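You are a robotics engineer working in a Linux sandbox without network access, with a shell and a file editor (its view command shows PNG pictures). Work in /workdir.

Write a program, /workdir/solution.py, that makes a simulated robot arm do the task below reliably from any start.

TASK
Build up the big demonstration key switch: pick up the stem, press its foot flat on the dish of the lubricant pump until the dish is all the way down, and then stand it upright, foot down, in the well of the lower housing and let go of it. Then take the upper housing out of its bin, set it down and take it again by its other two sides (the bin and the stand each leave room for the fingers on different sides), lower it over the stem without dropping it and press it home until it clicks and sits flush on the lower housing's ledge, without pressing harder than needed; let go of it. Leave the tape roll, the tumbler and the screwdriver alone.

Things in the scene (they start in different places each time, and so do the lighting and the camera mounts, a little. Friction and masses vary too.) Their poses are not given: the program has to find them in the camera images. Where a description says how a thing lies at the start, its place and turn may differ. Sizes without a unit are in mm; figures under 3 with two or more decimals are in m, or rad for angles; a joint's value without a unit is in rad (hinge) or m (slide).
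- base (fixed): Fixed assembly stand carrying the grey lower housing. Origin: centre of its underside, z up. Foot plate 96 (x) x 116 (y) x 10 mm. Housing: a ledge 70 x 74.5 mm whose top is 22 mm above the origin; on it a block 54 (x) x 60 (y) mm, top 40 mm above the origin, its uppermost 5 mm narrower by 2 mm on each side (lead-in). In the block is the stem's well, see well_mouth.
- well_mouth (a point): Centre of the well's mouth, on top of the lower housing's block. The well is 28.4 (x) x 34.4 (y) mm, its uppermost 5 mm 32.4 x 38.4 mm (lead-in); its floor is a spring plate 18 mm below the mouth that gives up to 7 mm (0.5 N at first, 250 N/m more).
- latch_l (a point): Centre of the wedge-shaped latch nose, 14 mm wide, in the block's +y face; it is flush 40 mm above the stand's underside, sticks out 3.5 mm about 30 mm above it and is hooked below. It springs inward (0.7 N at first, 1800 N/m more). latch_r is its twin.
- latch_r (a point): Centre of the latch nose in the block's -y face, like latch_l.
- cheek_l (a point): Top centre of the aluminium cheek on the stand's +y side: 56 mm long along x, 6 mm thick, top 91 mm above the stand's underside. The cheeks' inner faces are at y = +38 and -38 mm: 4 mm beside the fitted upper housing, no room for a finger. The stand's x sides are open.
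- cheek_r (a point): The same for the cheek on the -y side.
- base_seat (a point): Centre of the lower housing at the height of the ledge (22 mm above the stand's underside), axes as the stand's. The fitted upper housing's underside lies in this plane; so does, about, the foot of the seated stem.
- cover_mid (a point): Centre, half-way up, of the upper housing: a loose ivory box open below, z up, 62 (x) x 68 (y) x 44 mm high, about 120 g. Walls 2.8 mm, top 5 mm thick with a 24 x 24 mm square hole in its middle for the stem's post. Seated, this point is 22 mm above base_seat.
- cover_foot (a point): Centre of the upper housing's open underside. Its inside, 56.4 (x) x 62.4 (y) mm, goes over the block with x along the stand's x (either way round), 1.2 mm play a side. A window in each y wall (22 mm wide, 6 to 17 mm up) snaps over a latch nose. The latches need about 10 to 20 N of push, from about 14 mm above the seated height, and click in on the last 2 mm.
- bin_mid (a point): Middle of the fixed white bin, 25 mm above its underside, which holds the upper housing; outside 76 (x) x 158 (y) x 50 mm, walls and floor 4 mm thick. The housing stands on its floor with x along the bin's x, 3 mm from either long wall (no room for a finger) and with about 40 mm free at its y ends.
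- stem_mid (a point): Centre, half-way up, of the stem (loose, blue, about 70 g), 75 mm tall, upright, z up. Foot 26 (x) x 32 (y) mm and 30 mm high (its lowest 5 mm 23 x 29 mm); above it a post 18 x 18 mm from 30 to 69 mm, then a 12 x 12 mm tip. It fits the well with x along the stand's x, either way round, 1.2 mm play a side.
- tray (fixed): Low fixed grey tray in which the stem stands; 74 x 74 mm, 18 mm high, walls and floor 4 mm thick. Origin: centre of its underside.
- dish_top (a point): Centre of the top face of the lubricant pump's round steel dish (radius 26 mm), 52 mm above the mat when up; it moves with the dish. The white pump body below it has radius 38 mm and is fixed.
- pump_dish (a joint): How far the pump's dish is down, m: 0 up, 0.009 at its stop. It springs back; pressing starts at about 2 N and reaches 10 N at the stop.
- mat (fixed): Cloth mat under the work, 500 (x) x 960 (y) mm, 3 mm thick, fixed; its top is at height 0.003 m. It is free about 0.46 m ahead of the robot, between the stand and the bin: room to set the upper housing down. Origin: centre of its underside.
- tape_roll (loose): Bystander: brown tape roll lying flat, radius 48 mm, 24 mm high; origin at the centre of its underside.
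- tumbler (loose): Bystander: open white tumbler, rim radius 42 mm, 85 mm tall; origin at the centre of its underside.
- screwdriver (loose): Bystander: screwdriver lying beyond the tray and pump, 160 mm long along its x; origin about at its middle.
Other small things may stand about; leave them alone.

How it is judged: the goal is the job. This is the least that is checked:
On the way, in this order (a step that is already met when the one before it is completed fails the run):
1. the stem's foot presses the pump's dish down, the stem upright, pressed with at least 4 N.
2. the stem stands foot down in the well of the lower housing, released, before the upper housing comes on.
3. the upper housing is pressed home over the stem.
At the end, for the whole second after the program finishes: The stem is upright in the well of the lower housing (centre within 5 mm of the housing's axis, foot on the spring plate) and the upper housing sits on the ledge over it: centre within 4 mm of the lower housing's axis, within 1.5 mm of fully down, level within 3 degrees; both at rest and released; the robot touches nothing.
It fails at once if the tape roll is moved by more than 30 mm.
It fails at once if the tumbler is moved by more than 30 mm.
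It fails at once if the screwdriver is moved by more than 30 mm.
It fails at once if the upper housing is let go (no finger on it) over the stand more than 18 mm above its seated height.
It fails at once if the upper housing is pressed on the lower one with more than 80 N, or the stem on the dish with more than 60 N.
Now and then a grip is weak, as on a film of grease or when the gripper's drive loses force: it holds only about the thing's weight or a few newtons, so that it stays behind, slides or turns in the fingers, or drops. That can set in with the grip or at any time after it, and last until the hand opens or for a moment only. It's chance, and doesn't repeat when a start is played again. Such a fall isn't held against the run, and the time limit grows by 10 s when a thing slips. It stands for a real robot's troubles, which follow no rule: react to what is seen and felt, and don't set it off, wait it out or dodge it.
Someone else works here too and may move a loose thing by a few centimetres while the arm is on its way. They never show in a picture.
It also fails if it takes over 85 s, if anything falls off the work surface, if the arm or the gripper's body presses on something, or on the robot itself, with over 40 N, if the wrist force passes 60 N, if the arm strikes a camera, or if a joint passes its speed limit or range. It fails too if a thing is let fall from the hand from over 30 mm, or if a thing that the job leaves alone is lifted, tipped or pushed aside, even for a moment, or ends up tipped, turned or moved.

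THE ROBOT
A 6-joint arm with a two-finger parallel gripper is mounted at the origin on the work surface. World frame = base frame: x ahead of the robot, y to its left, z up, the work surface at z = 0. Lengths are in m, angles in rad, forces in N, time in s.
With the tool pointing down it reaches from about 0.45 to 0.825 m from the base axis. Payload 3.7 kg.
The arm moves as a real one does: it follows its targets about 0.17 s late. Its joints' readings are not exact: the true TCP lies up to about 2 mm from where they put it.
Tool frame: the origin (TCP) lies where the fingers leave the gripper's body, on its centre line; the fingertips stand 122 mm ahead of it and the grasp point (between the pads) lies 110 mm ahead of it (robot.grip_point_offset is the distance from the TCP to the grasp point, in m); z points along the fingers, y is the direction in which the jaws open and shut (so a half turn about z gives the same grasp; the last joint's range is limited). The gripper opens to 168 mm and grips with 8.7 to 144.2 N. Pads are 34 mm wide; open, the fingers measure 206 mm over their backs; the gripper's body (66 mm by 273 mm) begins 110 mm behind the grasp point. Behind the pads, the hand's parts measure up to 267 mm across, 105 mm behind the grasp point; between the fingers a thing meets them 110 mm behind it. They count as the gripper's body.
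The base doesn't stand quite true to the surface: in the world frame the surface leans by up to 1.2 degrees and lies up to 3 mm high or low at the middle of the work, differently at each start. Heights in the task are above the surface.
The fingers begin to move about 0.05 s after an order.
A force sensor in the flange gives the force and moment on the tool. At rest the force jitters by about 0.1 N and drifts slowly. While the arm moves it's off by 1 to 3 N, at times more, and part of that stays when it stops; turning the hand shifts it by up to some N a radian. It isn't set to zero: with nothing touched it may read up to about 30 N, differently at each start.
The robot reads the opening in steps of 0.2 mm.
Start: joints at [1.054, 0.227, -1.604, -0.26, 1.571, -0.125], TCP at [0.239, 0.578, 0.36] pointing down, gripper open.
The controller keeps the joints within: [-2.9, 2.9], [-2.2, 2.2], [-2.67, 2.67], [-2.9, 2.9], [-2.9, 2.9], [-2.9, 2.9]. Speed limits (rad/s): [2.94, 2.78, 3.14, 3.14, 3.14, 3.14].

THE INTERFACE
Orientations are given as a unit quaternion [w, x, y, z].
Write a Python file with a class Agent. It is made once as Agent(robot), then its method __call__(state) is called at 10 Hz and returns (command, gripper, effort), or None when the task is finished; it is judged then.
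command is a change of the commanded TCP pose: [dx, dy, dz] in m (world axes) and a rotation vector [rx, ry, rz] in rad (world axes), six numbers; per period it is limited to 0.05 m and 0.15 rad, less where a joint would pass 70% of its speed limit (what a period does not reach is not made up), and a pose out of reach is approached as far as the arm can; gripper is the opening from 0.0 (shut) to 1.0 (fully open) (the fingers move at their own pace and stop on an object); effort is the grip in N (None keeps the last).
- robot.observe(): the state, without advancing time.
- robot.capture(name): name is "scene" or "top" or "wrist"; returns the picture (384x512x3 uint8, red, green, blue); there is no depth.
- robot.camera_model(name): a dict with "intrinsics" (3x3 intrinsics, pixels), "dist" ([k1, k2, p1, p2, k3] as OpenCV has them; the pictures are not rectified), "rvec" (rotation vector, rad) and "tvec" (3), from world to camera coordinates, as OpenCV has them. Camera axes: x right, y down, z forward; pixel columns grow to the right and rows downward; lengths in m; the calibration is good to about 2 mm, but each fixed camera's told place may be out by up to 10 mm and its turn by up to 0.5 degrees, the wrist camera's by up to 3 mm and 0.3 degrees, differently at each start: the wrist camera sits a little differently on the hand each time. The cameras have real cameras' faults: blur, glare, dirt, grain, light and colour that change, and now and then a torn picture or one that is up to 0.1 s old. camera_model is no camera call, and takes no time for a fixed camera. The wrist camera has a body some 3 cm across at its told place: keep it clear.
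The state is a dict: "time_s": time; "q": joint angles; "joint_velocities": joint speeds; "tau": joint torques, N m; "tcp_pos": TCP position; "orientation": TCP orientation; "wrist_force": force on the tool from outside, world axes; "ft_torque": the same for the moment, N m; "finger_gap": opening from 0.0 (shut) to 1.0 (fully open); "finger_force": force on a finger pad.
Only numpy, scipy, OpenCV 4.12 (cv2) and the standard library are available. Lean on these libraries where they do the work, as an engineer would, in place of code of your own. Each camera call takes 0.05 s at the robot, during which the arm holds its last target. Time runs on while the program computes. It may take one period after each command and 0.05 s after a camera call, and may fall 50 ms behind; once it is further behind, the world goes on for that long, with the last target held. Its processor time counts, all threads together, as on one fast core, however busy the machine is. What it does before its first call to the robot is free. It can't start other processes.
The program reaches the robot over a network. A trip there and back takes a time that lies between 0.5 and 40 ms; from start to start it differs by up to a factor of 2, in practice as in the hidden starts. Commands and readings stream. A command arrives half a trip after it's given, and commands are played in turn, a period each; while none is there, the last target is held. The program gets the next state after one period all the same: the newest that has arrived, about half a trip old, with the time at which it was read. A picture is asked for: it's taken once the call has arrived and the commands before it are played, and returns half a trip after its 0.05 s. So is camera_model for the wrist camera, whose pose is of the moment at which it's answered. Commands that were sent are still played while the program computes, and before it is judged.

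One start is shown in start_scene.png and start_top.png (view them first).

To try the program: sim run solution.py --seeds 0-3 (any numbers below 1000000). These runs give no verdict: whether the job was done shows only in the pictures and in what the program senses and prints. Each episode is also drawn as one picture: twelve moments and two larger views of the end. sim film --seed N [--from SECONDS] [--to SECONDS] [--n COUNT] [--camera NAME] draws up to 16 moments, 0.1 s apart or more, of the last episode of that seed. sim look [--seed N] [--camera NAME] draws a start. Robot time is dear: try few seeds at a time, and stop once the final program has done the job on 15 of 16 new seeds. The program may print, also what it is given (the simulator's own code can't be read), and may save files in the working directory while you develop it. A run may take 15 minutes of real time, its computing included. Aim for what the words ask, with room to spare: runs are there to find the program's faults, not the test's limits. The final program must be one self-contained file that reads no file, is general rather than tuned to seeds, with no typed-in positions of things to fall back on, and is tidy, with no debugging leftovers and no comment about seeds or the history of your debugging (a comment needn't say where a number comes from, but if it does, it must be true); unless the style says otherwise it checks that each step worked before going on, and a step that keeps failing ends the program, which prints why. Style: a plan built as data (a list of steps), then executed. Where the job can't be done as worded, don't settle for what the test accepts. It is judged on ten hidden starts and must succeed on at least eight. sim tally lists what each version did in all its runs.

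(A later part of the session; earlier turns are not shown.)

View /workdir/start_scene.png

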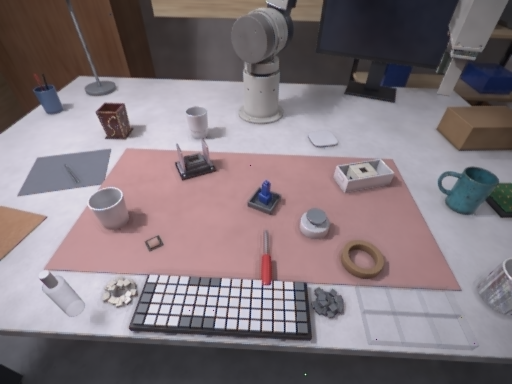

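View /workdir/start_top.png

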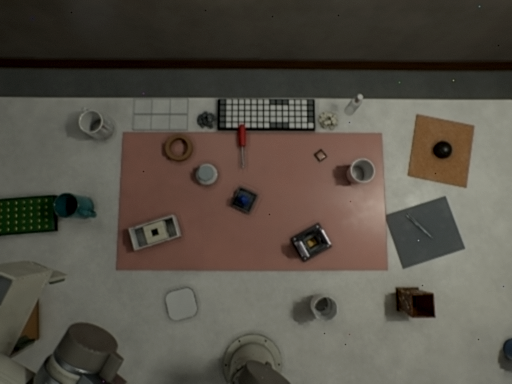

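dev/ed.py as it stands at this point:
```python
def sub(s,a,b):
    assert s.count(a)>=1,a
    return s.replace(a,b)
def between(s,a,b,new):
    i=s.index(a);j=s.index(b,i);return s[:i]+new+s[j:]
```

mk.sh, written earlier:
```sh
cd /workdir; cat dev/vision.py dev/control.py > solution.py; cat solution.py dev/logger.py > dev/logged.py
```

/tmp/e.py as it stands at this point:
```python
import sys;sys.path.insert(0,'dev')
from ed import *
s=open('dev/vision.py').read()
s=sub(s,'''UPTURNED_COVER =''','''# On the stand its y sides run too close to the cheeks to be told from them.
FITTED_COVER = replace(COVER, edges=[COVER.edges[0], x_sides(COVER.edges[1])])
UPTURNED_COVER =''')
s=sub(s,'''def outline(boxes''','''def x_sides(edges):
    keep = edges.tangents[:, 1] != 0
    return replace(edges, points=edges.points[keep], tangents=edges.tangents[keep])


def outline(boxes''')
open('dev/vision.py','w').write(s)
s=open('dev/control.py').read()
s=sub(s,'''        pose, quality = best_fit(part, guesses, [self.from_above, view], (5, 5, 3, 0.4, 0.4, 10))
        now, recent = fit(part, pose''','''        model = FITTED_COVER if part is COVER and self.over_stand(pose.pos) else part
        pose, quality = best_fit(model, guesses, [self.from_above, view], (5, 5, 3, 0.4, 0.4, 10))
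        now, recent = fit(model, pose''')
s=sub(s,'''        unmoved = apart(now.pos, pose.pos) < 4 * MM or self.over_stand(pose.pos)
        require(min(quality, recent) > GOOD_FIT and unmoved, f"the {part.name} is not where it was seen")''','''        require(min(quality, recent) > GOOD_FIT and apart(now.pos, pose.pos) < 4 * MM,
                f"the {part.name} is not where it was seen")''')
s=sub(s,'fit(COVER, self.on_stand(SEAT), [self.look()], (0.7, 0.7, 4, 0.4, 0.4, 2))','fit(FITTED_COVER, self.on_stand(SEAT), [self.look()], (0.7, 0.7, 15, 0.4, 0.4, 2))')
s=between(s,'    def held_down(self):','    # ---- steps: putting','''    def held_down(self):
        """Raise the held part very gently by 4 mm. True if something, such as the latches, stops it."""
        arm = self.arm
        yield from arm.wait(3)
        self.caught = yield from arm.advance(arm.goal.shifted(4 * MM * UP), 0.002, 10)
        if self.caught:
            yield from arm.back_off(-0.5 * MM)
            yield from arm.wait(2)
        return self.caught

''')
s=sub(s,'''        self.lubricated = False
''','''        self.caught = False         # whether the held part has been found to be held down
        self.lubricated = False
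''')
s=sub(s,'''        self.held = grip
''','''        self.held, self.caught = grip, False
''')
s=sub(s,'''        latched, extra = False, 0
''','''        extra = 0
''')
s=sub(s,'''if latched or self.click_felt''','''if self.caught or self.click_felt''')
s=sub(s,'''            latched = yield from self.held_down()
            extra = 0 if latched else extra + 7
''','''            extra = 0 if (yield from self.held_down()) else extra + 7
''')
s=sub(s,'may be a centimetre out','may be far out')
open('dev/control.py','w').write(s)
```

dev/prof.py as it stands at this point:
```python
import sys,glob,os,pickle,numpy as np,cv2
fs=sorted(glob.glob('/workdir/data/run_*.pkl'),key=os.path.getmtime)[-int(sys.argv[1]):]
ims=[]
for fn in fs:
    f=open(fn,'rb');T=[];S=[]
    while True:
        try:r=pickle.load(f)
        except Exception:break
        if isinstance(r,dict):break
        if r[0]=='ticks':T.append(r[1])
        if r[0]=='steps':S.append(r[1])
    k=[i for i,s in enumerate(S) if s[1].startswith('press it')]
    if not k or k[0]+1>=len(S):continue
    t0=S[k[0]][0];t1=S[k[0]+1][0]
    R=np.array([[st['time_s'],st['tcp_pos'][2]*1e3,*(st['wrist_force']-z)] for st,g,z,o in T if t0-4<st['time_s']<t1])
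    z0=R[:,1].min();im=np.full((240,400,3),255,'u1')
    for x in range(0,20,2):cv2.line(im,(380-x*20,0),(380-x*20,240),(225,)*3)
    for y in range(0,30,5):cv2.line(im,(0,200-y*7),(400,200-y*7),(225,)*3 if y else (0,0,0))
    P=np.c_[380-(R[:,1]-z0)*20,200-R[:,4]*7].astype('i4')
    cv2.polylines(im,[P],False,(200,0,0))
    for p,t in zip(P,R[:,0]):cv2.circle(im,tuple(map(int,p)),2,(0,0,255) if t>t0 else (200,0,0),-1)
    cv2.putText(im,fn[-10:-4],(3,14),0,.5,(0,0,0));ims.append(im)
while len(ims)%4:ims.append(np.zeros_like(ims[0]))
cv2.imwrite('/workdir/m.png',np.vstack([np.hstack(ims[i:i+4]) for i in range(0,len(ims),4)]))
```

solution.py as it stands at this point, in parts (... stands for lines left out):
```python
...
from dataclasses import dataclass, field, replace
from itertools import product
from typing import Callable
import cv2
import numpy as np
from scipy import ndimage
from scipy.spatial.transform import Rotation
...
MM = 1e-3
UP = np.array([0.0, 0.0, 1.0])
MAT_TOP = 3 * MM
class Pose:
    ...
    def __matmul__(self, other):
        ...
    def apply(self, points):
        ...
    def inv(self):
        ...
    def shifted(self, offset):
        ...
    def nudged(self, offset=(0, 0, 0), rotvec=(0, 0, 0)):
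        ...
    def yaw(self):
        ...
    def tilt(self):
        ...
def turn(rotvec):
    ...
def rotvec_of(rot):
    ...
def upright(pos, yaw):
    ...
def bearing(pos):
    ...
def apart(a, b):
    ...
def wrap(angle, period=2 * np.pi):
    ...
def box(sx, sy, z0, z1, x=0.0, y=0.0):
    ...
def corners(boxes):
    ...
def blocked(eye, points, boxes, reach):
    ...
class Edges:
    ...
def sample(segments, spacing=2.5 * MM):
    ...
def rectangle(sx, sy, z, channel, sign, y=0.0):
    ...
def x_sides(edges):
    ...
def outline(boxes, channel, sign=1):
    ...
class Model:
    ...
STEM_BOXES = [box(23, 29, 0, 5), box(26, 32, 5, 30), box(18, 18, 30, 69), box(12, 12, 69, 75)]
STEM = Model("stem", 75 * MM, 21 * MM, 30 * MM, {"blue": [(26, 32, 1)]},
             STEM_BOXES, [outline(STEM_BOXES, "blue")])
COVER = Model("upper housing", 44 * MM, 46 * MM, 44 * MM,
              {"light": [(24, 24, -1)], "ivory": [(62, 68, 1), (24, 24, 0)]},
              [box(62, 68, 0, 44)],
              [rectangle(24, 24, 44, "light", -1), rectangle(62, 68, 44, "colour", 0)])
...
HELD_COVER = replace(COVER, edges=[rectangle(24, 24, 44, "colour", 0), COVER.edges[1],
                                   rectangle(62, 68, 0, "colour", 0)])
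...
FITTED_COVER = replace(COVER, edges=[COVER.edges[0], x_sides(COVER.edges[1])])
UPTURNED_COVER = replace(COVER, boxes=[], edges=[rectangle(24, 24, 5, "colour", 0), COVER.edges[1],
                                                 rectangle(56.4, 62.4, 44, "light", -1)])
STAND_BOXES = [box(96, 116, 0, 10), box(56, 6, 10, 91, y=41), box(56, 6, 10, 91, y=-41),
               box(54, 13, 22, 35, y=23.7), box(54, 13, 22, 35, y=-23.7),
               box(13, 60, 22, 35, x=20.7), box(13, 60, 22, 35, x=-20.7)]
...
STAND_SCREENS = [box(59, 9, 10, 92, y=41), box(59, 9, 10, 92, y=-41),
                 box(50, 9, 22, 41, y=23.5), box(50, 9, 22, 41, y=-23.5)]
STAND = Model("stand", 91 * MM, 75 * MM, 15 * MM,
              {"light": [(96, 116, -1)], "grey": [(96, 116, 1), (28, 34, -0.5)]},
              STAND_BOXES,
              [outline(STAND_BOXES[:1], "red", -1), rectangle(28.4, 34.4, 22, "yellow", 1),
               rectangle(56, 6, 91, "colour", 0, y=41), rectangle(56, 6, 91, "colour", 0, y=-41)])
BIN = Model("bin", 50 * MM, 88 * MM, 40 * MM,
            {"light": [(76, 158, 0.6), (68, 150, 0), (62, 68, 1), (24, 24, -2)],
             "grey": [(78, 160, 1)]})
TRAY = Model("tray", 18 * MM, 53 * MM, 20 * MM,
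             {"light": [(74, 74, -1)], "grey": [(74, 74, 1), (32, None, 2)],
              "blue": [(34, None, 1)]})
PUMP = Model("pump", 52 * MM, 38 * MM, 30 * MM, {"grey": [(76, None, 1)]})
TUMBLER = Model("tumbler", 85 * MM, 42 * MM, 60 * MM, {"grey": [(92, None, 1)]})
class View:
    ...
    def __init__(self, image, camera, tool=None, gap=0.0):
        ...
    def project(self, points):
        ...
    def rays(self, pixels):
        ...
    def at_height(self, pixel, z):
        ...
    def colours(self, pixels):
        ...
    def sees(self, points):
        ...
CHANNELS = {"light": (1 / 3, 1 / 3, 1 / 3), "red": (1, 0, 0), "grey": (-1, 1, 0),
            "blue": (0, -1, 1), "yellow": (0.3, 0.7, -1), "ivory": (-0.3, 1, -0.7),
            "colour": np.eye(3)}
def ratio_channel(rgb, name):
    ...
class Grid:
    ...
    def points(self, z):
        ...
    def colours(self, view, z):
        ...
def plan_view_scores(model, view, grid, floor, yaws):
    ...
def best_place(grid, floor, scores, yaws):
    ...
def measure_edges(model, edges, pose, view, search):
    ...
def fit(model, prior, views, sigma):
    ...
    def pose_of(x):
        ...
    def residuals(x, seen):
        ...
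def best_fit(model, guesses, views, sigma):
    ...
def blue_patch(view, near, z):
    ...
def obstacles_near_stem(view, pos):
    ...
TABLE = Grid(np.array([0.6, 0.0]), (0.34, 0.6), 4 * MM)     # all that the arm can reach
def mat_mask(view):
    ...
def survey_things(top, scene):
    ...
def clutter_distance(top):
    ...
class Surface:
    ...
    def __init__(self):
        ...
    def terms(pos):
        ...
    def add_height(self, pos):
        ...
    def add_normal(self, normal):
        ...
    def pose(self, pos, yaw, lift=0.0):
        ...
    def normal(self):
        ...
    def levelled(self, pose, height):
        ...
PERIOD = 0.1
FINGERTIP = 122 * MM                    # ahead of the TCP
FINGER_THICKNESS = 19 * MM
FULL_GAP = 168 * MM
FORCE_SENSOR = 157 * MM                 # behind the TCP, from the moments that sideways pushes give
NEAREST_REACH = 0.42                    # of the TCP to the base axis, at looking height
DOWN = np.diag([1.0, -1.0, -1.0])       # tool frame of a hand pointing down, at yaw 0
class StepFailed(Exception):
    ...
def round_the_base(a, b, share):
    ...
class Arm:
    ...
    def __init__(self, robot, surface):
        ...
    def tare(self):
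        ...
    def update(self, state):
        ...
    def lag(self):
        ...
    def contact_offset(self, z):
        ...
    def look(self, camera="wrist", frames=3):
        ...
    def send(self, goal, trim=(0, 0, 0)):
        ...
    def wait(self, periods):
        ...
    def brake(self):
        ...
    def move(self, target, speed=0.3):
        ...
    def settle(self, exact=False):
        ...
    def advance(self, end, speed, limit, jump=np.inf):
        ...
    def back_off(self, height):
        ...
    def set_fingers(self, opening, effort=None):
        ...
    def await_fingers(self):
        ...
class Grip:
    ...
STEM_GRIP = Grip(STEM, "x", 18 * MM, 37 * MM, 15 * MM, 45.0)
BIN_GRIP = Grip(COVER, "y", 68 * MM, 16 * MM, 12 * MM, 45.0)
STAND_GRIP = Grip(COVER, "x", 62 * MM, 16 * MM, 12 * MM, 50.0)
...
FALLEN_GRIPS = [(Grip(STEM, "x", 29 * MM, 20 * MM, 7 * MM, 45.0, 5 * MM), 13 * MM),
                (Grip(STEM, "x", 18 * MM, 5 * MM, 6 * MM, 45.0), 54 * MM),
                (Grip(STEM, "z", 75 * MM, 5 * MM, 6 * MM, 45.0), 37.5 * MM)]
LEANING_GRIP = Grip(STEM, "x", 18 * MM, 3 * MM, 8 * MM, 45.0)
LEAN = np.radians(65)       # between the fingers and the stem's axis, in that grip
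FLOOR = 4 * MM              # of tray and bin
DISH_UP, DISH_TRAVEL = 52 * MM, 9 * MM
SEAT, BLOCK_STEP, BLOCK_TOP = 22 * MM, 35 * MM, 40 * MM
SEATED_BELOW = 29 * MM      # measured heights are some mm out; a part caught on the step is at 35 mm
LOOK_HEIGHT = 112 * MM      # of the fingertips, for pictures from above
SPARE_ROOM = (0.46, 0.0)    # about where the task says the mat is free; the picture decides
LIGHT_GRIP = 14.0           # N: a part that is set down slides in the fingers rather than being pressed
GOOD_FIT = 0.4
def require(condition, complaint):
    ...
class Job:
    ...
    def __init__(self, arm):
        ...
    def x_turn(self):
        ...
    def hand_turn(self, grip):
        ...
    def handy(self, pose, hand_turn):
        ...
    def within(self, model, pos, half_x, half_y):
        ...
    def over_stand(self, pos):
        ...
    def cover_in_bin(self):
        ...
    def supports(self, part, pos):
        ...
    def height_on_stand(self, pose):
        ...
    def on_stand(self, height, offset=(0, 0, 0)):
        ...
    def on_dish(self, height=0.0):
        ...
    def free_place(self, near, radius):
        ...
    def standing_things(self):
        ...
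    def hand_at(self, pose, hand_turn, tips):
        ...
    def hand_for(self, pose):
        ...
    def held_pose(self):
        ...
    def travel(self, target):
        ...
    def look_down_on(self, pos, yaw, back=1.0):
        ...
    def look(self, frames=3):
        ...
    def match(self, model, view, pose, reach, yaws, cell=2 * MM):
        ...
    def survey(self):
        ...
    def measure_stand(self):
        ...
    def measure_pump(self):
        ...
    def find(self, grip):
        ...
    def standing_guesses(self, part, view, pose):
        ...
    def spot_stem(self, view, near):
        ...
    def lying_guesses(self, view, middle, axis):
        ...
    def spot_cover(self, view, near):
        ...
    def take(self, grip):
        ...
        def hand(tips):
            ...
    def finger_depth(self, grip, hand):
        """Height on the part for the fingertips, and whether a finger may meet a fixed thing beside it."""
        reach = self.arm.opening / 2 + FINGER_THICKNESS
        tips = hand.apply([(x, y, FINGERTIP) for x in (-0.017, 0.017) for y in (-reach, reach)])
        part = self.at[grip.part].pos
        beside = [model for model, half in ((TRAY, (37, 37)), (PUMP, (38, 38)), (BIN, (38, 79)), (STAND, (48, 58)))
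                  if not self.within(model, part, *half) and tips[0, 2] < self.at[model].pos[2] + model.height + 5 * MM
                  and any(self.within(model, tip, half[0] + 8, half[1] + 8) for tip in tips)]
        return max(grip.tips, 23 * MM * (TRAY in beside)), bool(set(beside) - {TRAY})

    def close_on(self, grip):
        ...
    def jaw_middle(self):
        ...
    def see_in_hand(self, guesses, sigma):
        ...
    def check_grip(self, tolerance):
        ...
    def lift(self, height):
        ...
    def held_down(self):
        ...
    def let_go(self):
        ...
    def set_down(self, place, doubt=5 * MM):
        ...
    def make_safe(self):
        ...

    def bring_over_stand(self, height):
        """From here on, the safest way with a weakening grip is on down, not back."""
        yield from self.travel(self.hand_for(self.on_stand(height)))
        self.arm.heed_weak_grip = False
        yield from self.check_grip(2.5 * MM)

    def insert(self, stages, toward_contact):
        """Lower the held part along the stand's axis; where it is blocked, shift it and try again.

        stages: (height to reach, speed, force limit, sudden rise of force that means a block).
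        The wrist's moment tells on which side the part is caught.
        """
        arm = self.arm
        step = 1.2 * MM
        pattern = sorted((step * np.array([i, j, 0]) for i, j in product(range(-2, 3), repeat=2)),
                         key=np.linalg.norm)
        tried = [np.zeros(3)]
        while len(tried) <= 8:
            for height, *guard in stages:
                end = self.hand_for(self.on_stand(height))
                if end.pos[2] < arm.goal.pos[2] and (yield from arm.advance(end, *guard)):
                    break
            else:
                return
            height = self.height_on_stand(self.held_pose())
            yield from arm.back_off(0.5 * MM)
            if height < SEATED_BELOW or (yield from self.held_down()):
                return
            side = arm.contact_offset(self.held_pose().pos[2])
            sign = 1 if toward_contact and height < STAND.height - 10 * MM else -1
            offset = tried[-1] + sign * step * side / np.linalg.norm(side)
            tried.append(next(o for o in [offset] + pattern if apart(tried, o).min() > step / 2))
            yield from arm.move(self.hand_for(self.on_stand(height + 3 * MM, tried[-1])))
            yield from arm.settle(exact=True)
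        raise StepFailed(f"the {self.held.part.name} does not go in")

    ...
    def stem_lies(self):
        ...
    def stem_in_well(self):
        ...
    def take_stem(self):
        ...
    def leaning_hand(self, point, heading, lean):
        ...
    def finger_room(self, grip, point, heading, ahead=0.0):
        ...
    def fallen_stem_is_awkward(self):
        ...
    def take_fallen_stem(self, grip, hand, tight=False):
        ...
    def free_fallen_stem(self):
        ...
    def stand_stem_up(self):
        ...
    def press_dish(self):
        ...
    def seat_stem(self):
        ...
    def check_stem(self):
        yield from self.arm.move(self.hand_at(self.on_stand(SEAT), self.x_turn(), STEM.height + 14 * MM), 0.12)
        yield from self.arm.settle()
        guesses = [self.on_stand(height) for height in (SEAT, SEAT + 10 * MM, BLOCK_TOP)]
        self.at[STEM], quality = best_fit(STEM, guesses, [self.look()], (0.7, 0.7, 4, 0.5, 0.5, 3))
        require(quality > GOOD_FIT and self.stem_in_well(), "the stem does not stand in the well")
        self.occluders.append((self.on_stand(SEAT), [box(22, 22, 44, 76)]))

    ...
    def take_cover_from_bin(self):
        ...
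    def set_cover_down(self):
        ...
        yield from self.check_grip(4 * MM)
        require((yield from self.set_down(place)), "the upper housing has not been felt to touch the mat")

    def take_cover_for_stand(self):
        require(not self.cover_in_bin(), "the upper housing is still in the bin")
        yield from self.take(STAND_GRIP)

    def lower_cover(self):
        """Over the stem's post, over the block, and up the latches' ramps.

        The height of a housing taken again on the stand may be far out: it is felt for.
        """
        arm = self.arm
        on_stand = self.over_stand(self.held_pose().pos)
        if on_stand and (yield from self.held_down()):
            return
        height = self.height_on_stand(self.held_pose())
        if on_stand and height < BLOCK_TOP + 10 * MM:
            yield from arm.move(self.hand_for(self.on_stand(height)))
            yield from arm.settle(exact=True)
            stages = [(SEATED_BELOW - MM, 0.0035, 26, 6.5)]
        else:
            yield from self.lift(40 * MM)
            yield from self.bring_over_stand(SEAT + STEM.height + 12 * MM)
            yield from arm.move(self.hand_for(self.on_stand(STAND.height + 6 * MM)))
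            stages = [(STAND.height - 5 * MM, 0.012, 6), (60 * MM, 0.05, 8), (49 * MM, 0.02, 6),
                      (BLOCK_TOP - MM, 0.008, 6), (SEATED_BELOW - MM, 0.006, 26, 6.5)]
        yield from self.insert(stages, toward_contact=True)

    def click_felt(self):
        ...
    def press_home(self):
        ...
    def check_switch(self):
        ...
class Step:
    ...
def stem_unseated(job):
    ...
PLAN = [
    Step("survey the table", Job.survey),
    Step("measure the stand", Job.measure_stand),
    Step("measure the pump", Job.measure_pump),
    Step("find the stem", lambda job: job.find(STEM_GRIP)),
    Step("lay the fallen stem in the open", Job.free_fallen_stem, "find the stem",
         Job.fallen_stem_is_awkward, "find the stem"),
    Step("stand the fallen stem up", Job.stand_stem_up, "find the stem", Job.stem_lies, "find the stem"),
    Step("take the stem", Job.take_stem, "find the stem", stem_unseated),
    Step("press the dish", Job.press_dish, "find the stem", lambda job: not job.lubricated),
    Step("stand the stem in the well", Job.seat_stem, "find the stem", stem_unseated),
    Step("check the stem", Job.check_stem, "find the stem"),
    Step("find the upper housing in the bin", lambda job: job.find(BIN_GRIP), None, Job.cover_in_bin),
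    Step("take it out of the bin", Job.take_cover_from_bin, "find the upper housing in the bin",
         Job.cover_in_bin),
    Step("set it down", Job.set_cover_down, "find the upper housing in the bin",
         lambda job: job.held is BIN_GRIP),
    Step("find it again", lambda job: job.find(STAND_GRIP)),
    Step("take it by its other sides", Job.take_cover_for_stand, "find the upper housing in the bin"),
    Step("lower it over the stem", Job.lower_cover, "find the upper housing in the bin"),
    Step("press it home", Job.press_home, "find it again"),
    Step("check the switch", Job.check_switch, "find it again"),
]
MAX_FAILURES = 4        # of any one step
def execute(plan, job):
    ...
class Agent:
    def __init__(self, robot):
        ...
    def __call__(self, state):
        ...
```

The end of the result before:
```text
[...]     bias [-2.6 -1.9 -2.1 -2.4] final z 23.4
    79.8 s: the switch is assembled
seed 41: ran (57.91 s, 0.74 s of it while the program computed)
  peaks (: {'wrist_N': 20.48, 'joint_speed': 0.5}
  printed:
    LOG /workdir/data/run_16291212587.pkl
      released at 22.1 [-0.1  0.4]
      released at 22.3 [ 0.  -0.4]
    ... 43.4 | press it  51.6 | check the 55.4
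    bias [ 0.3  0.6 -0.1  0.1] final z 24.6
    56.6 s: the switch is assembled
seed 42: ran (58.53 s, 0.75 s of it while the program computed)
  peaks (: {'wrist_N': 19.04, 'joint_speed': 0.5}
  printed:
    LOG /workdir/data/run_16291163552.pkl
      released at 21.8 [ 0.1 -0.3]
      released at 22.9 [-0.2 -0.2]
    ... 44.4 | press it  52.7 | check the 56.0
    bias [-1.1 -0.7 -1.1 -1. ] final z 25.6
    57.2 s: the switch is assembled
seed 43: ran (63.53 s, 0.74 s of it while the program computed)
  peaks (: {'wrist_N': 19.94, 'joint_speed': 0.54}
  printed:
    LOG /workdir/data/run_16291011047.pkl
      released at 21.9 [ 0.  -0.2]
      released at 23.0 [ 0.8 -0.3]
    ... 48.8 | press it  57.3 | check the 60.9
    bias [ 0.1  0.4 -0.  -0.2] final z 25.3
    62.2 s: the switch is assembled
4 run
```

```bash
cd /workdir && python3 - <<'E'
import ast,re,collections
s=open('solution.py').read();t=ast.parse(s)
w=collections.Counter(re.findall(r'[A-Za-z_]\w*',s))
names=set()
for n in ast.walk(t):
    if isinstance(n,(ast.FunctionDef,ast.ClassDef)):names.add(n.name)
    if isinstance(n,ast.Name) and isinstance(n.ctx,ast.Store):names.add(n.id)
    if isinstance(n,ast.Attribute) and isinstance(n.ctx,ast.Store):names.add(n.attr)
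    if isinstance(n,ast.arg):names.add(n.arg)
    if isinstance(n,ast.alias):names.add(n.asname or n.name)
print([n for n in names if w[n]<2])
for f in ast.walk(t):
    if isinstance(f,ast.FunctionDef):
        st={n.id for n in ast.walk(f) if isinstance(n,ast.Name) and isinstance(n.ctx,ast.Store)}|{a.arg for a in f.args.args}
        ld={n.id for n in ast.walk(f) if isinstance(n,ast.Name) and isinstance(n.ctx,ast.Load)}
        if st-ld-{'_','self'}:print(f.name,st-ld)
for i,l in enumerate(s.split('\n'),1):
    if len(l)>110:print(i,len(l),l)
print(len(s.split('\n')))
E
grep -n -i "seed\|debug\|open(" solution.py; grep -n "def insert" -A34 solution.py; grep -n "def lower_cover" -A62 solution.py
```

```text
['Agent', '__matmul__', '__call__']
plan_view_scores {'_', 'score'}
384 111     stem = ndimage.binary_dilation(blue - np.median(blue) > 0.4 * (blue.max() - np.median(blue)), iterations=4)
883 112         for reach, yaws, cell in ((0.06, np.arange(-20, 21, 5), 2 * MM), (0.2, np.arange(-90, 90, 10), 3 * MM)):
941 115         beside = [model for model, half in ((TRAY, (37, 37)), (PUMP, (38, 38)), (BIN, (38, 79)), (STAND, (48, 58)))
942 119                   if not self.within(model, part, *half) and tips[0, 2] < self.at[model].pos[2] + model.height + 5 * MM
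950 111         require(abs(arm.gap - grip.width) < grip.doubt, f"the fingers have not closed on the {grip.part.name}")
1094 111         return self.held is None and np.hypot(x, y) < 5 * MM and z < SEATED_BELOW and self.at[STEM].tilt < 0.12
1214 111         yield from self.arm.move(self.hand_at(self.on_stand(SEAT), self.x_turn(), STEM.height + 14 * MM), 0.12)
1284 111         yield from self.arm.move(self.hand_at(self.on_stand(SEAT), self.x_turn(), STEM.height + 14 * MM), 0.12)
1286 116         self.at[COVER], quality = fit(FITTED_COVER, self.on_stand(SEAT), [self.look()], (0.7, 0.7, 15, 0.4, 0.4, 2))
1366
1057:    def insert(self, stages, toward_contact):
1058-        """Lower the held part along the stand's axis; where it is blocked, shift it and try again.
1059-
1060-        stages: (height to reach, speed, force limit, sudden rise of force that means a block).
1061-        The wrist's moment tells on which side the part is caught.
1062-        """
1063-        arm = self.arm
1064-        step = 1.2 * MM
1065-        pattern = sorted((step * np.array([i, j, 0]) for i, j in product(range(-2, 3), repeat=2)),
1066-                         key=np.linalg.norm)
1067-        tried = [np.zeros(3)]
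1068-        while len(tried) <= 8:
1069-            for height, *guard in stages:
1070-                end = self.hand_for(self.on_stand(height))
1071-                if end.pos[2] < arm.goal.pos[2] and (yield from arm.advance(end, *guard)):
1072-                    break
1073-            else:
1074-                return
1075-            height = self.height_on_stand(self.held_pose())
1076-            yield from arm.back_off(0.5 * MM)
1077-            if height < SEATED_BELOW or (yield from self.held_down()):
1078-                return
1079-            side = arm.contact_offset(self.held_pose().pos[2])
1080-            sign = 1 if toward_contact and height < STAND.height - 10 * MM else -1
1081-            offset = tried[-1] + sign * step * side / np.linalg.norm(side)
1082-            tried.append(next(o for o in [offset] + pattern if apart(tried, o).min() > step / 2))
1083-            yield from arm.move(self.hand_for(self.on_stand(height + 3 * MM, tried[-1])))
1084-            yield from arm.settle(exact=True)
1085-        raise StepFailed(f"the {self.held.part.name} does not go in")
1086-
1087-    # ---- steps: the stem
1088-
1089-    def stem_lies(self):
1090-        return self.at[STEM].tilt > 0.5
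1091-
1237:    def lower_cover(self):
1238-        """Over the stem's post, over the block, and up the latches' ramps.
1239-
1240-        The height of a housing taken again on the stand may be far out: it is felt for.
1241-        """
1242-        arm = self.arm
1243-        on_stand = self.over_stand(self.held_pose().pos)
1244-        if on_stand and (yield from self.held_down()):
1245-            return
1246-        height = self.height_on_stand(self.held_pose())
1247-        if on_stand and height < BLOCK_TOP + 10 * MM:
1248-            yield from arm.move(self.hand_for(self.on_stand(height)))
1249-            yield from arm.settle(exact=True)
1250-            stages = [(SEATED_BELOW - MM, 0.0035, 26, 6.5)]
1251-        else:
1252-            yield from self.lift(40 * MM)
1253-            yield from self.bring_over_stand(SEAT + STEM.height + 12 * MM)
1254-            yield from arm.move(self.hand_for(self.on_stand(STAND.height + 6 * MM)))
1255-            stages = [(STAND.height - 5 * MM, 0.012, 6), (60 * MM, 0.05, 8), (49 * MM, 0.02, 6),
1256-                      (BLOCK_TOP - MM, 0.008, 6), (SEATED_BELOW - MM, 0.006, 26, 6.5)]
1257-        yield from self.insert(stages, toward_contact=True)
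1258-
1259-    def click_felt(self):
1260-        """Whether the latches' friction has fallen away in the last 2 mm of the last advance."""
1261-        z, force = np.transpose(self.arm.trace)
1262-        above = z - z[-1]
1263-        sliding = force[(above > 2.2 * MM) & (above < 5.5 * MM)]
1264-        return len(sliding) > 1 and force[above < 2.2 * MM].min() < np.median(sliding) - 2.5
1265-
1266-    def press_home(self):
1267-        """Press until the ledge is felt. If no click is felt, pull to test the latches, and press again."""
1268-        arm = self.arm
1269-        arm.heed_weak_grip = True
1270-        lowest = self.hand_for(self.on_stand(SEAT - 13 * MM))
1271-        limit = np.clip(arm.force[2] + 5, 13, 20)
1272-        extra = 0
1273-        for _ in range(3):
1274-            stopped = yield from arm.advance(lowest, 0.002, limit + extra, 5 + extra)
1275-            yield from arm.back_off(0.2 * MM)
1276-            require(stopped, "the upper housing has not been felt to reach the ledge")
1277-            if self.caught or self.click_felt():
1278-                yield from self.let_go()
1279-                return
1280-            extra = 0 if (yield from self.held_down()) else extra + 7
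1281-        raise StepFailed("the latches do not catch")
1282-
1283-    def check_switch(self):
1284-        yield from self.arm.move(self.hand_at(self.on_stand(SEAT), self.x_turn(), STEM.height + 14 * MM), 0.12)
1285-        yield from self.arm.settle()
1286-        self.at[COVER], quality = fit(FITTED_COVER, self.on_stand(SEAT), [self.look()], (0.7, 0.7, 15, 0.4, 0.4, 2))
1287-        require(quality > GOOD_FIT and self.height_on_stand(self.at[COVER]) < SEATED_BELOW,
1288-                "the upper housing does not sit on the ledge")
1289-
1290-
1291-# ---------------------------------------------------------------- the plan
1292-
1293-@dataclass(frozen=True)
1294-class Step:
1295-    name: str
1296-    action: Callable                        # of the Job; a generator of commands
1297-    retry_from: str = None                  # where to go on after a failure; the step itself if None
1298-    needed: Callable = lambda job: True
1299-    then: str = None                        # where to go on after success; the next step if None
```

```bash
cd /workdir && cat > /tmp/e.py <<'E'
import sys;sys.path.insert(0,'dev')
from ed import *
s=open('dev/vision.py').read()
s=sub(s,'''    stem = ndimage.binary_dilation(blue - np.median(blue) > 0.4 * (blue.max() - np.median(blue)), iterations=4)
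''','''    blue = blue - np.median(blue)
    stem = ndimage.binary_dilation(blue > 0.4 * blue.max(), iterations=4)
''')
open('dev/vision.py','w').write(s)
s=open('dev/control.py').read()
s=sub(s,'''        for reach, yaws, cell in ((0.06, np.arange(-20, 21, 5), 2 * MM), (0.2, np.arange(-90, 90, 10), 3 * MM)):
''','''        for reach, yaws, cell in ((0.06, np.arange(-20, 21, 5), 2 * MM),
                                  (0.2, np.arange(-90, 90, 10), 3 * MM)):
''')
s=between(s,'        beside = [model for','        return max(grip.tips','''        footprints = {TRAY: (37, 37), PUMP: (38, 38), BIN: (38, 79), STAND: (48, 58)}   # half sizes, mm
        beside = [model for model, (x, y) in footprints.items()
                  if not self.within(model, part, x, y)
                  and tips[0, 2] < self.at[model].pos[2] + model.height + 5 * MM
                  and any(self.within(model, tip, x + 8, y + 8) for tip in tips)]
''')
s=sub(s,'''        require(abs(arm.gap - grip.width) < grip.doubt, f"the fingers''','''        require(abs(arm.gap - grip.width) < grip.doubt,
                f"the fingers''')
s=sub(s,'''        return self.held is None and np.hypot(x, y) < 5 * MM and z < SEATED_BELOW and self.at[STEM].tilt < 0.12''',
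'''        seated = np.hypot(x, y) < 5 * MM and z < SEATED_BELOW and self.at[STEM].tilt < 0.12
        return seated and self.held is None''')
mv='''        yield from self.arm.move(self.hand_at(self.on_stand(SEAT), self.x_turn(), STEM.height + 14 * MM), 0.12)
        yield from self.arm.settle()
'''
s=sub(s,mv,'''        view = yield from self.rise_and_look()
''')
s=sub(s,'guesses, [self.look()], (0.7','guesses, [view], (0.7')
s=sub(s,'self.on_stand(SEAT), [self.look()], (0.7','self.on_stand(SEAT), [view], (0.7')
s=sub(s,'''    # ---- steps: the stem
''','''    def rise_and_look(self):
        """Withdraw the open hand to just above the stem's tip, and look at the stand."""
        above = self.hand_at(self.on_stand(SEAT), self.x_turn(), STEM.height + 14 * MM)
        yield from self.arm.move(above, 0.12)
        yield from self.arm.settle()
        return self.look()

    # ---- steps: the stem
''')
open('dev/control.py','w').write(s)
E
python3 /tmp/e.py; sh dev/mk.sh; awk 'length>110' solution.py; md5sum solution.py; sim run solution.py --seeds 100-103 | sed 's/forces smoothed.*limit)//'
```

```text
9cfe35b5fa561bd6e0b01bc63318214f  solution.py
seed 100: ran (61.25 s, 0.77 s of it while the program computed)
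  peaks (: {'wrist_N': 19.43, 'joint_speed': 0.5}
  printed:
    59.9 s: the switch is assembled
seed 101: ran (62.21 s, 0.73 s of it while the program computed)
  peaks (: {'wrist_N': 19.41, 'joint_speed': 0.52}
  printed:
    60.9 s: the switch is assembled
seed 102: ran (76.03 s, 0.93 s of it while the program computed)
  peaks (: {'wrist_N': 22.57, 'joint_speed': 0.49}
  printed:
    16.6 s, press the dish: the grip has gone weak
    74.7 s: the switch is assembled
seed 103: ran (61.58 s, 0.73 s of it while the program computed)
  peaks (: {'wrist_N': 18.43, 'joint_speed': 0.49}
  printed:
    60.3 s: the switch is assembled
seed 100 drawn, picture: /workdir/pics/film_77_100.png
seed 101 drawn, picture: /workdir/pics/film_77_101.png
seed 102 drawn, picture: /workdir/pics/film_77_102.png
seed 103 drawn, picture: /workdir/pics/film_77_103.png
4 run
```

View /workdir/pics/film_77_102.png

```bash
cd /workdir && sim run solution.py --seeds 104-109 | sed 's/forces smoothed.*limit)//'
```

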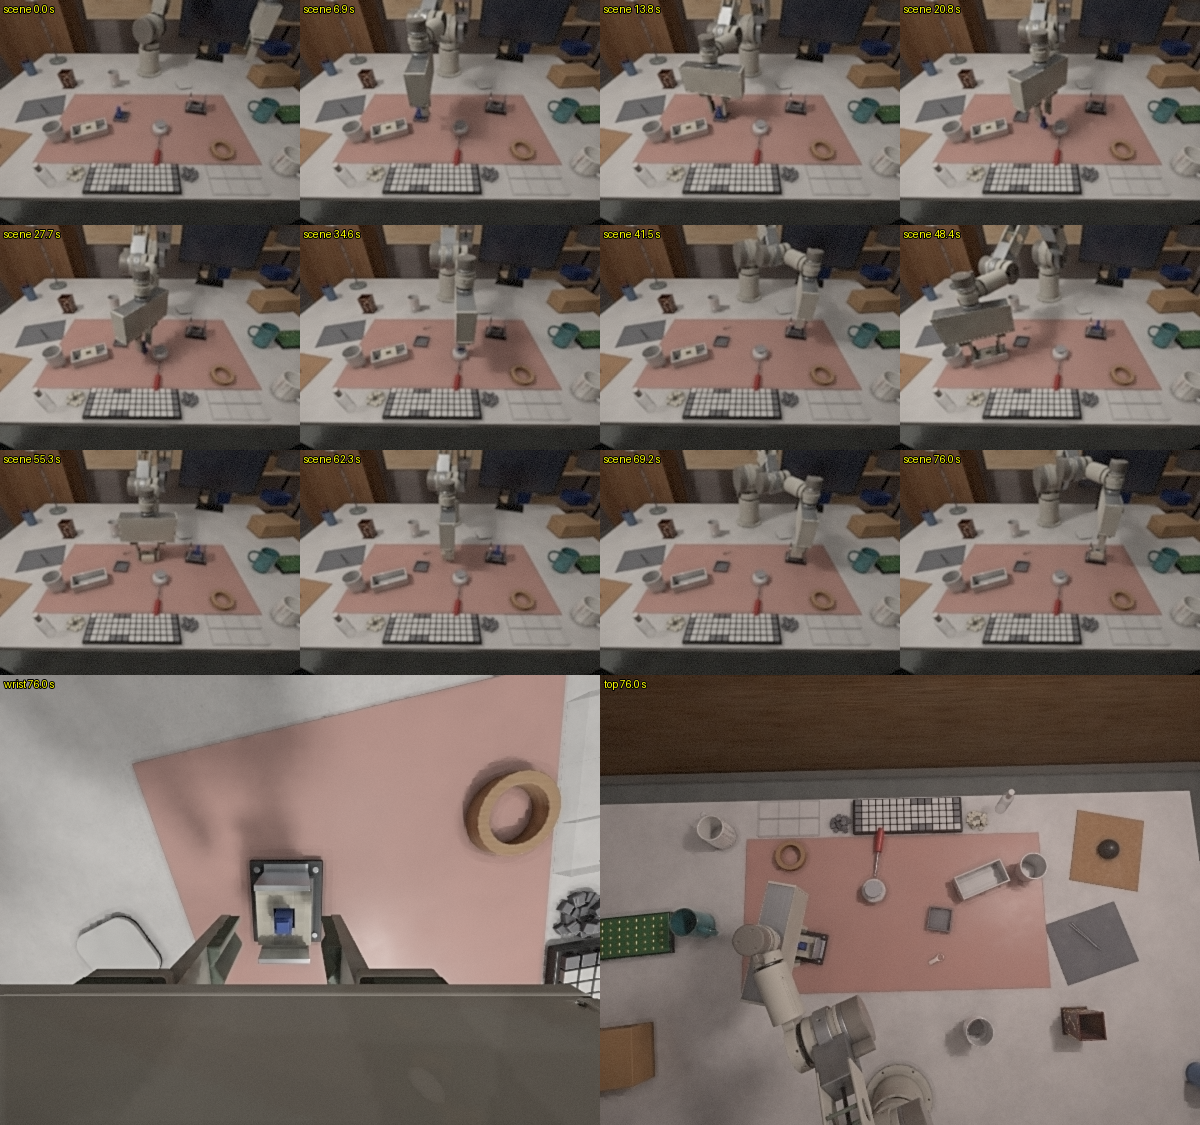

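```text
seed 104: ran (59.59 s, 0.68 s of it while the program computed)
  peaks (: {'wrist_N': 21.81, 'joint_speed': 0.49}
  printed:
    58.3 s: the switch is assembled
seed 105: ran (57.61 s, 0.69 s of it while the program computed)
  peaks (: {'wrist_N': 25.55, 'joint_speed': 0.5}
  printed:
    56.3 s: the switch is assembled
seed 106: ran (60.7 s, 0.76 s of it while the program computed)
  peaks (: {'wrist_N': 24.41, 'joint_speed': 0.49}
  printed:
    59.4 s: the switch is assembled
seed 107: ran (58.9 s, 0.59 s of it while the program computed)
  peaks (: {'wrist_N': 16.28, 'joint_speed': 0.5}
  printed:
    57.6 s: the switch is assembled
seed 108: ran (61.91 s, 0.73 s of it while the program computed)
  peaks (: {'wrist_N': 19.96, 'joint_speed': 0.57}
  printed:
    60.6 s: the switch is assembled
seed 109: ran (63.33 s, 0.7 s of it while the program computed)
  peaks (: {'wrist_N': 21.4, 'joint_speed': 0.52}
  printed:
    62.0 s: the switch is assembled
seed 104 drawn, picture: /workdir/pics/film_83_104.png
seed 105 drawn, picture: /workdir/pics/film_83_105.png
seed 106 drawn, picture: /workdir/pics/film_83_106.png
seed 107 drawn, picture: /workdir/pics/film_83_107.png
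seed 108 drawn, picture: /workdir/pics/film_83_108.png
seed 109 drawn, picture: /workdir/pics/film_83_109.png
6 run
```

```bash
cd /workdir && sim run solution.py --seeds 110-115 | sed 's/forces smoothed.*limit)//'; python3 - <<'E'
import cv2,glob,numpy as np,os
ims=[]
for s in range(100,116):
    f=max(glob.glob('/workdir/pics/film_*_%d.png'%s),key=os.path.getmtime);im=cv2.imread(f)
    c=cv2.resize(im[675+150:675+330,200:400],(400,360),interpolation=cv2.INTER_CUBIC);cv2.putText(c,str(s),(4,20),0,.7,(0,255,255),2);ims.append(c)
cv2.imwrite('/workdir/m.png',np.vstack([np.hstack(ims[i:i+4]) for i in range(0,16,4)]))
E
sim tally | tail -8; md5sum solution.py
```

View /workdir/m.png

```text
seed 110: ran (13.1 s, 0.41 s of it while the program computed)
  peaks (: {'wrist_N': 2.48, 'joint_speed': 0.3}
  printed:
    4.8 s, measure the stand: the stand does not look as it should
    7.1 s, measure the stand: the stand does not look as it should
    9.5 s, measure the stand: the stand does not look as it should
    11.8 s, measure the stand: the stand does not look as it should
    Giving up: 'measure the stand' has failed 4 times
seed 111: ran (61.35 s, 0.72 s of it while the program computed)
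  peaks (: {'wrist_N': 18.37, 'joint_speed': 0.5}
  printed:
    60.0 s: the switch is assembled
seed 112: ran (59.59 s, 0.53 s of it while the program computed)
  peaks (: {'wrist_N': 22.32, 'joint_speed': 0.5}
  printed:
    58.3 s: the switch is assembled
seed 113: ran (66.85 s, 0.78 s of it while the program computed)
  peaks (: {'wrist_N': 17.12, 'joint_speed': 0.49}
  printed:
    12.8 s, take the stem: the grip has gone weak
    45.9 s, set it down: the upper housing has not been felt to touch the mat
    65.5 s: the switch is assembled
seed 114: ran (62.76 s, 0.78 s of it while the program computed)
  peaks (: {'wrist_N': 18.83, 'joint_speed': 0.48}
  printed:
    37.5 s, set it down: the grip has gone weak
    61.5 s: the switch is assembled
seed 115: ran (63.17 s, 0.7 s of it while the program computed)
  peaks (: {'wrist_N': 18.53, 'joint_speed': 0.49}
  printed:
    61.9 s: the switch is assembled
seed 110 drawn, picture: /workdir/pics/film_89_110.png
seed 111 drawn, picture: /workdir/pics/film_89_111.png
seed 112 drawn, picture: /workdir/pics/film_89_112.png
seed 113 drawn, picture: /workdir/pics/film_89_113.png
seed 114 drawn, picture: /workdir/pics/film_89_114.png
seed 115 drawn, picture: /workdir/pics/film_89_115.png
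6 run
version 12, dev/drop_cover2.py: 1 runs, on seeds 12; peak wrist force 22 N, highest fall 72 mm, largest shift of a thing to be left alone 0 mm
version 13, dev/logged.py: 8 runs, on seeds 20-27; peak wrist force 22 N, highest fall 1 mm, largest shift of a thing to be left alone 0 mm
version 14, dev/logged.py: 8 runs, on seeds 30-37; peak wrist force 61 N, highest fall 0 mm, largest shift of a thing to be left alone 0 mm
version 15, dev/repress.py: 2 runs, on seeds 37-38; peak wrist force 22 N, highest fall 0 mm, largest shift of a thing to be left alone 0 mm
version 16, dev/repress.py: 2 runs, on seeds 37-38; peak wrist force 55 N, highest fall 0 mm, largest shift of a thing to be left alone 0 mm
version 17, dev/repress.py: 1 runs, on seeds 37; peak wrist force 19 N, highest fall 0 mm, largest shift of a thing to be left alone 0 mm
version 18, dev/logged.py: 4 runs, on seeds 40-43; peak wrist force 20 N, highest fall 0 mm, largest shift of a thing to be left alone 0 mm
version 19, solution.py as it stands: 16 runs, on seeds 100-115; peak wrist force 26 N, highest fall 1 mm, largest shift of a thing to be left alone 0 mm
9cfe35b5fa561bd6e0b01bc63318214f  solution.py
```

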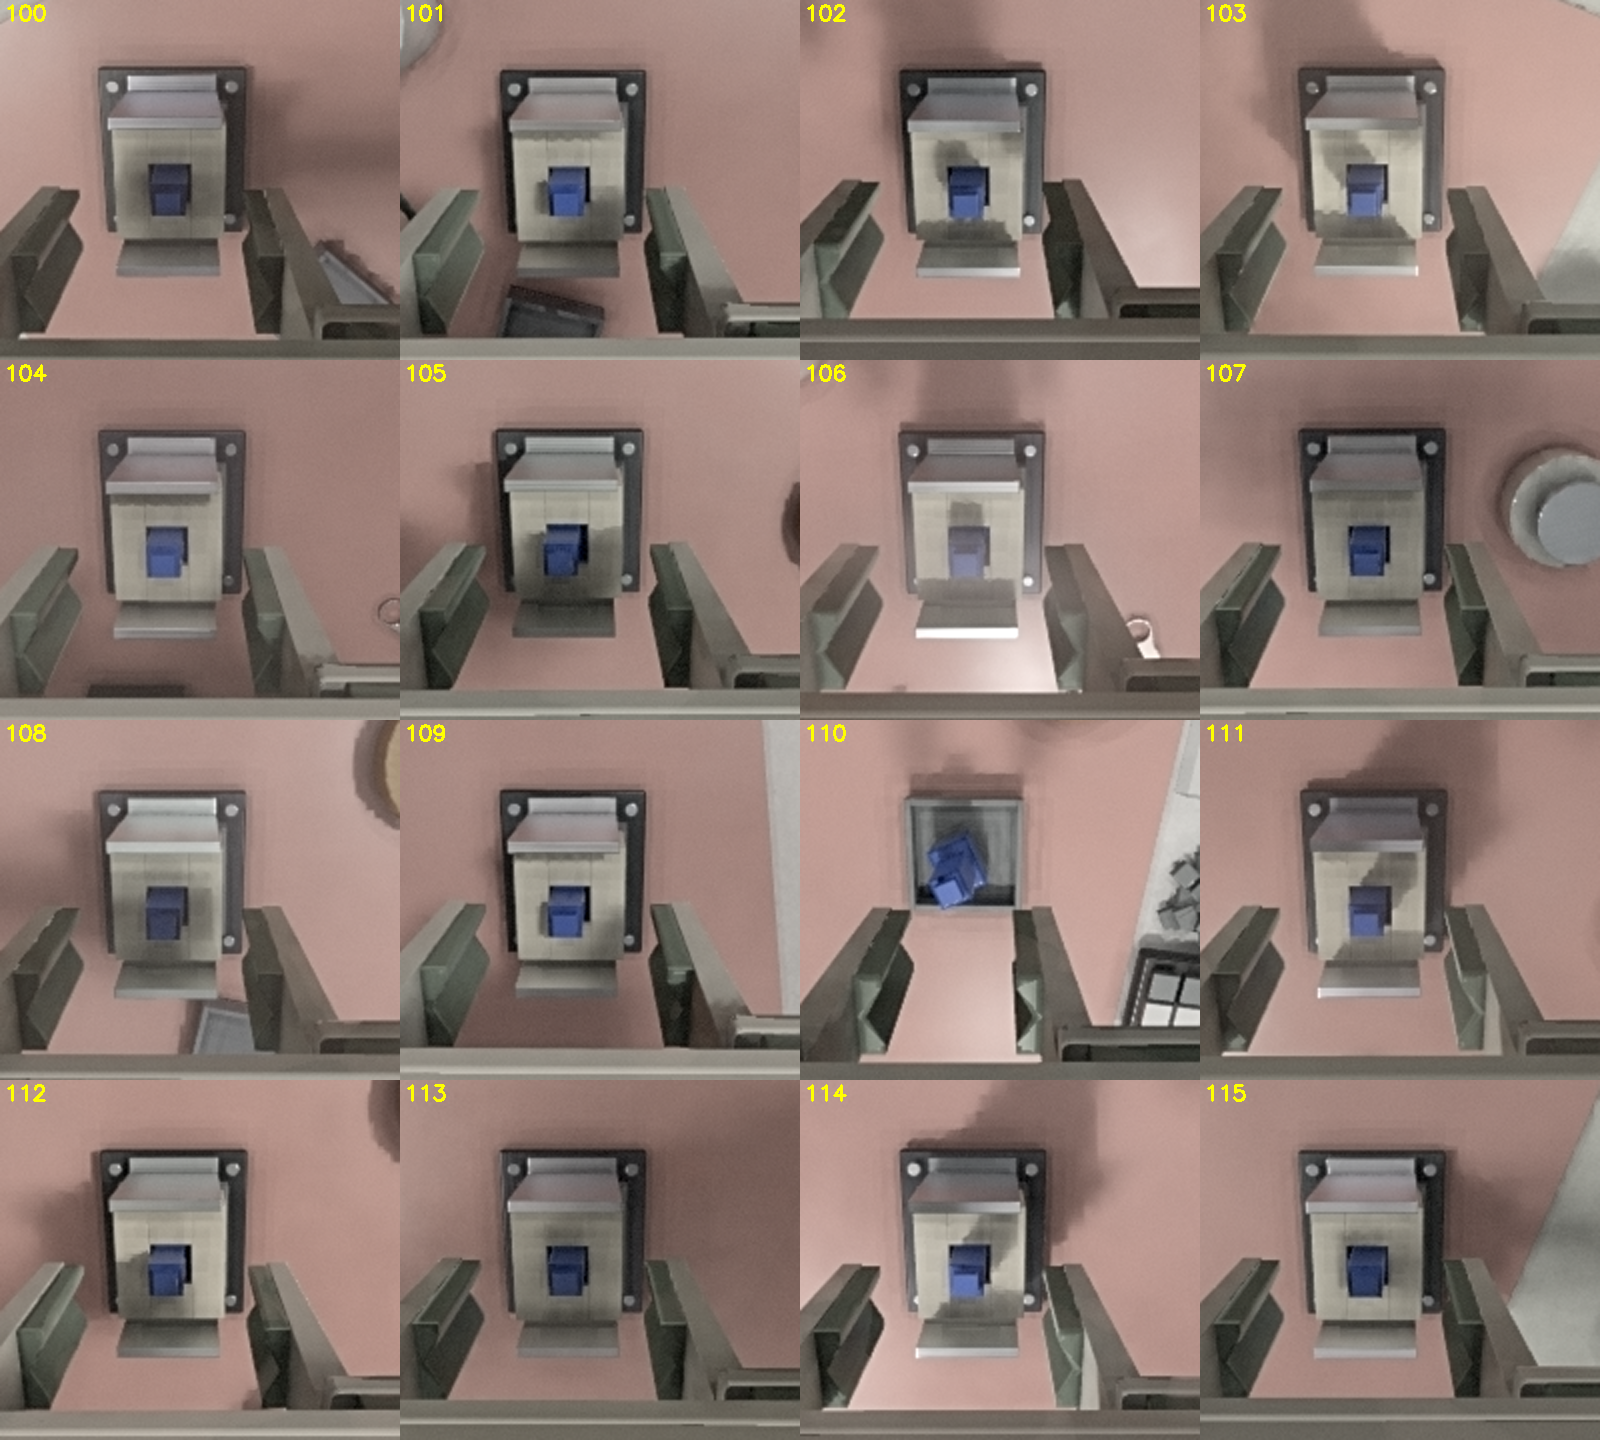

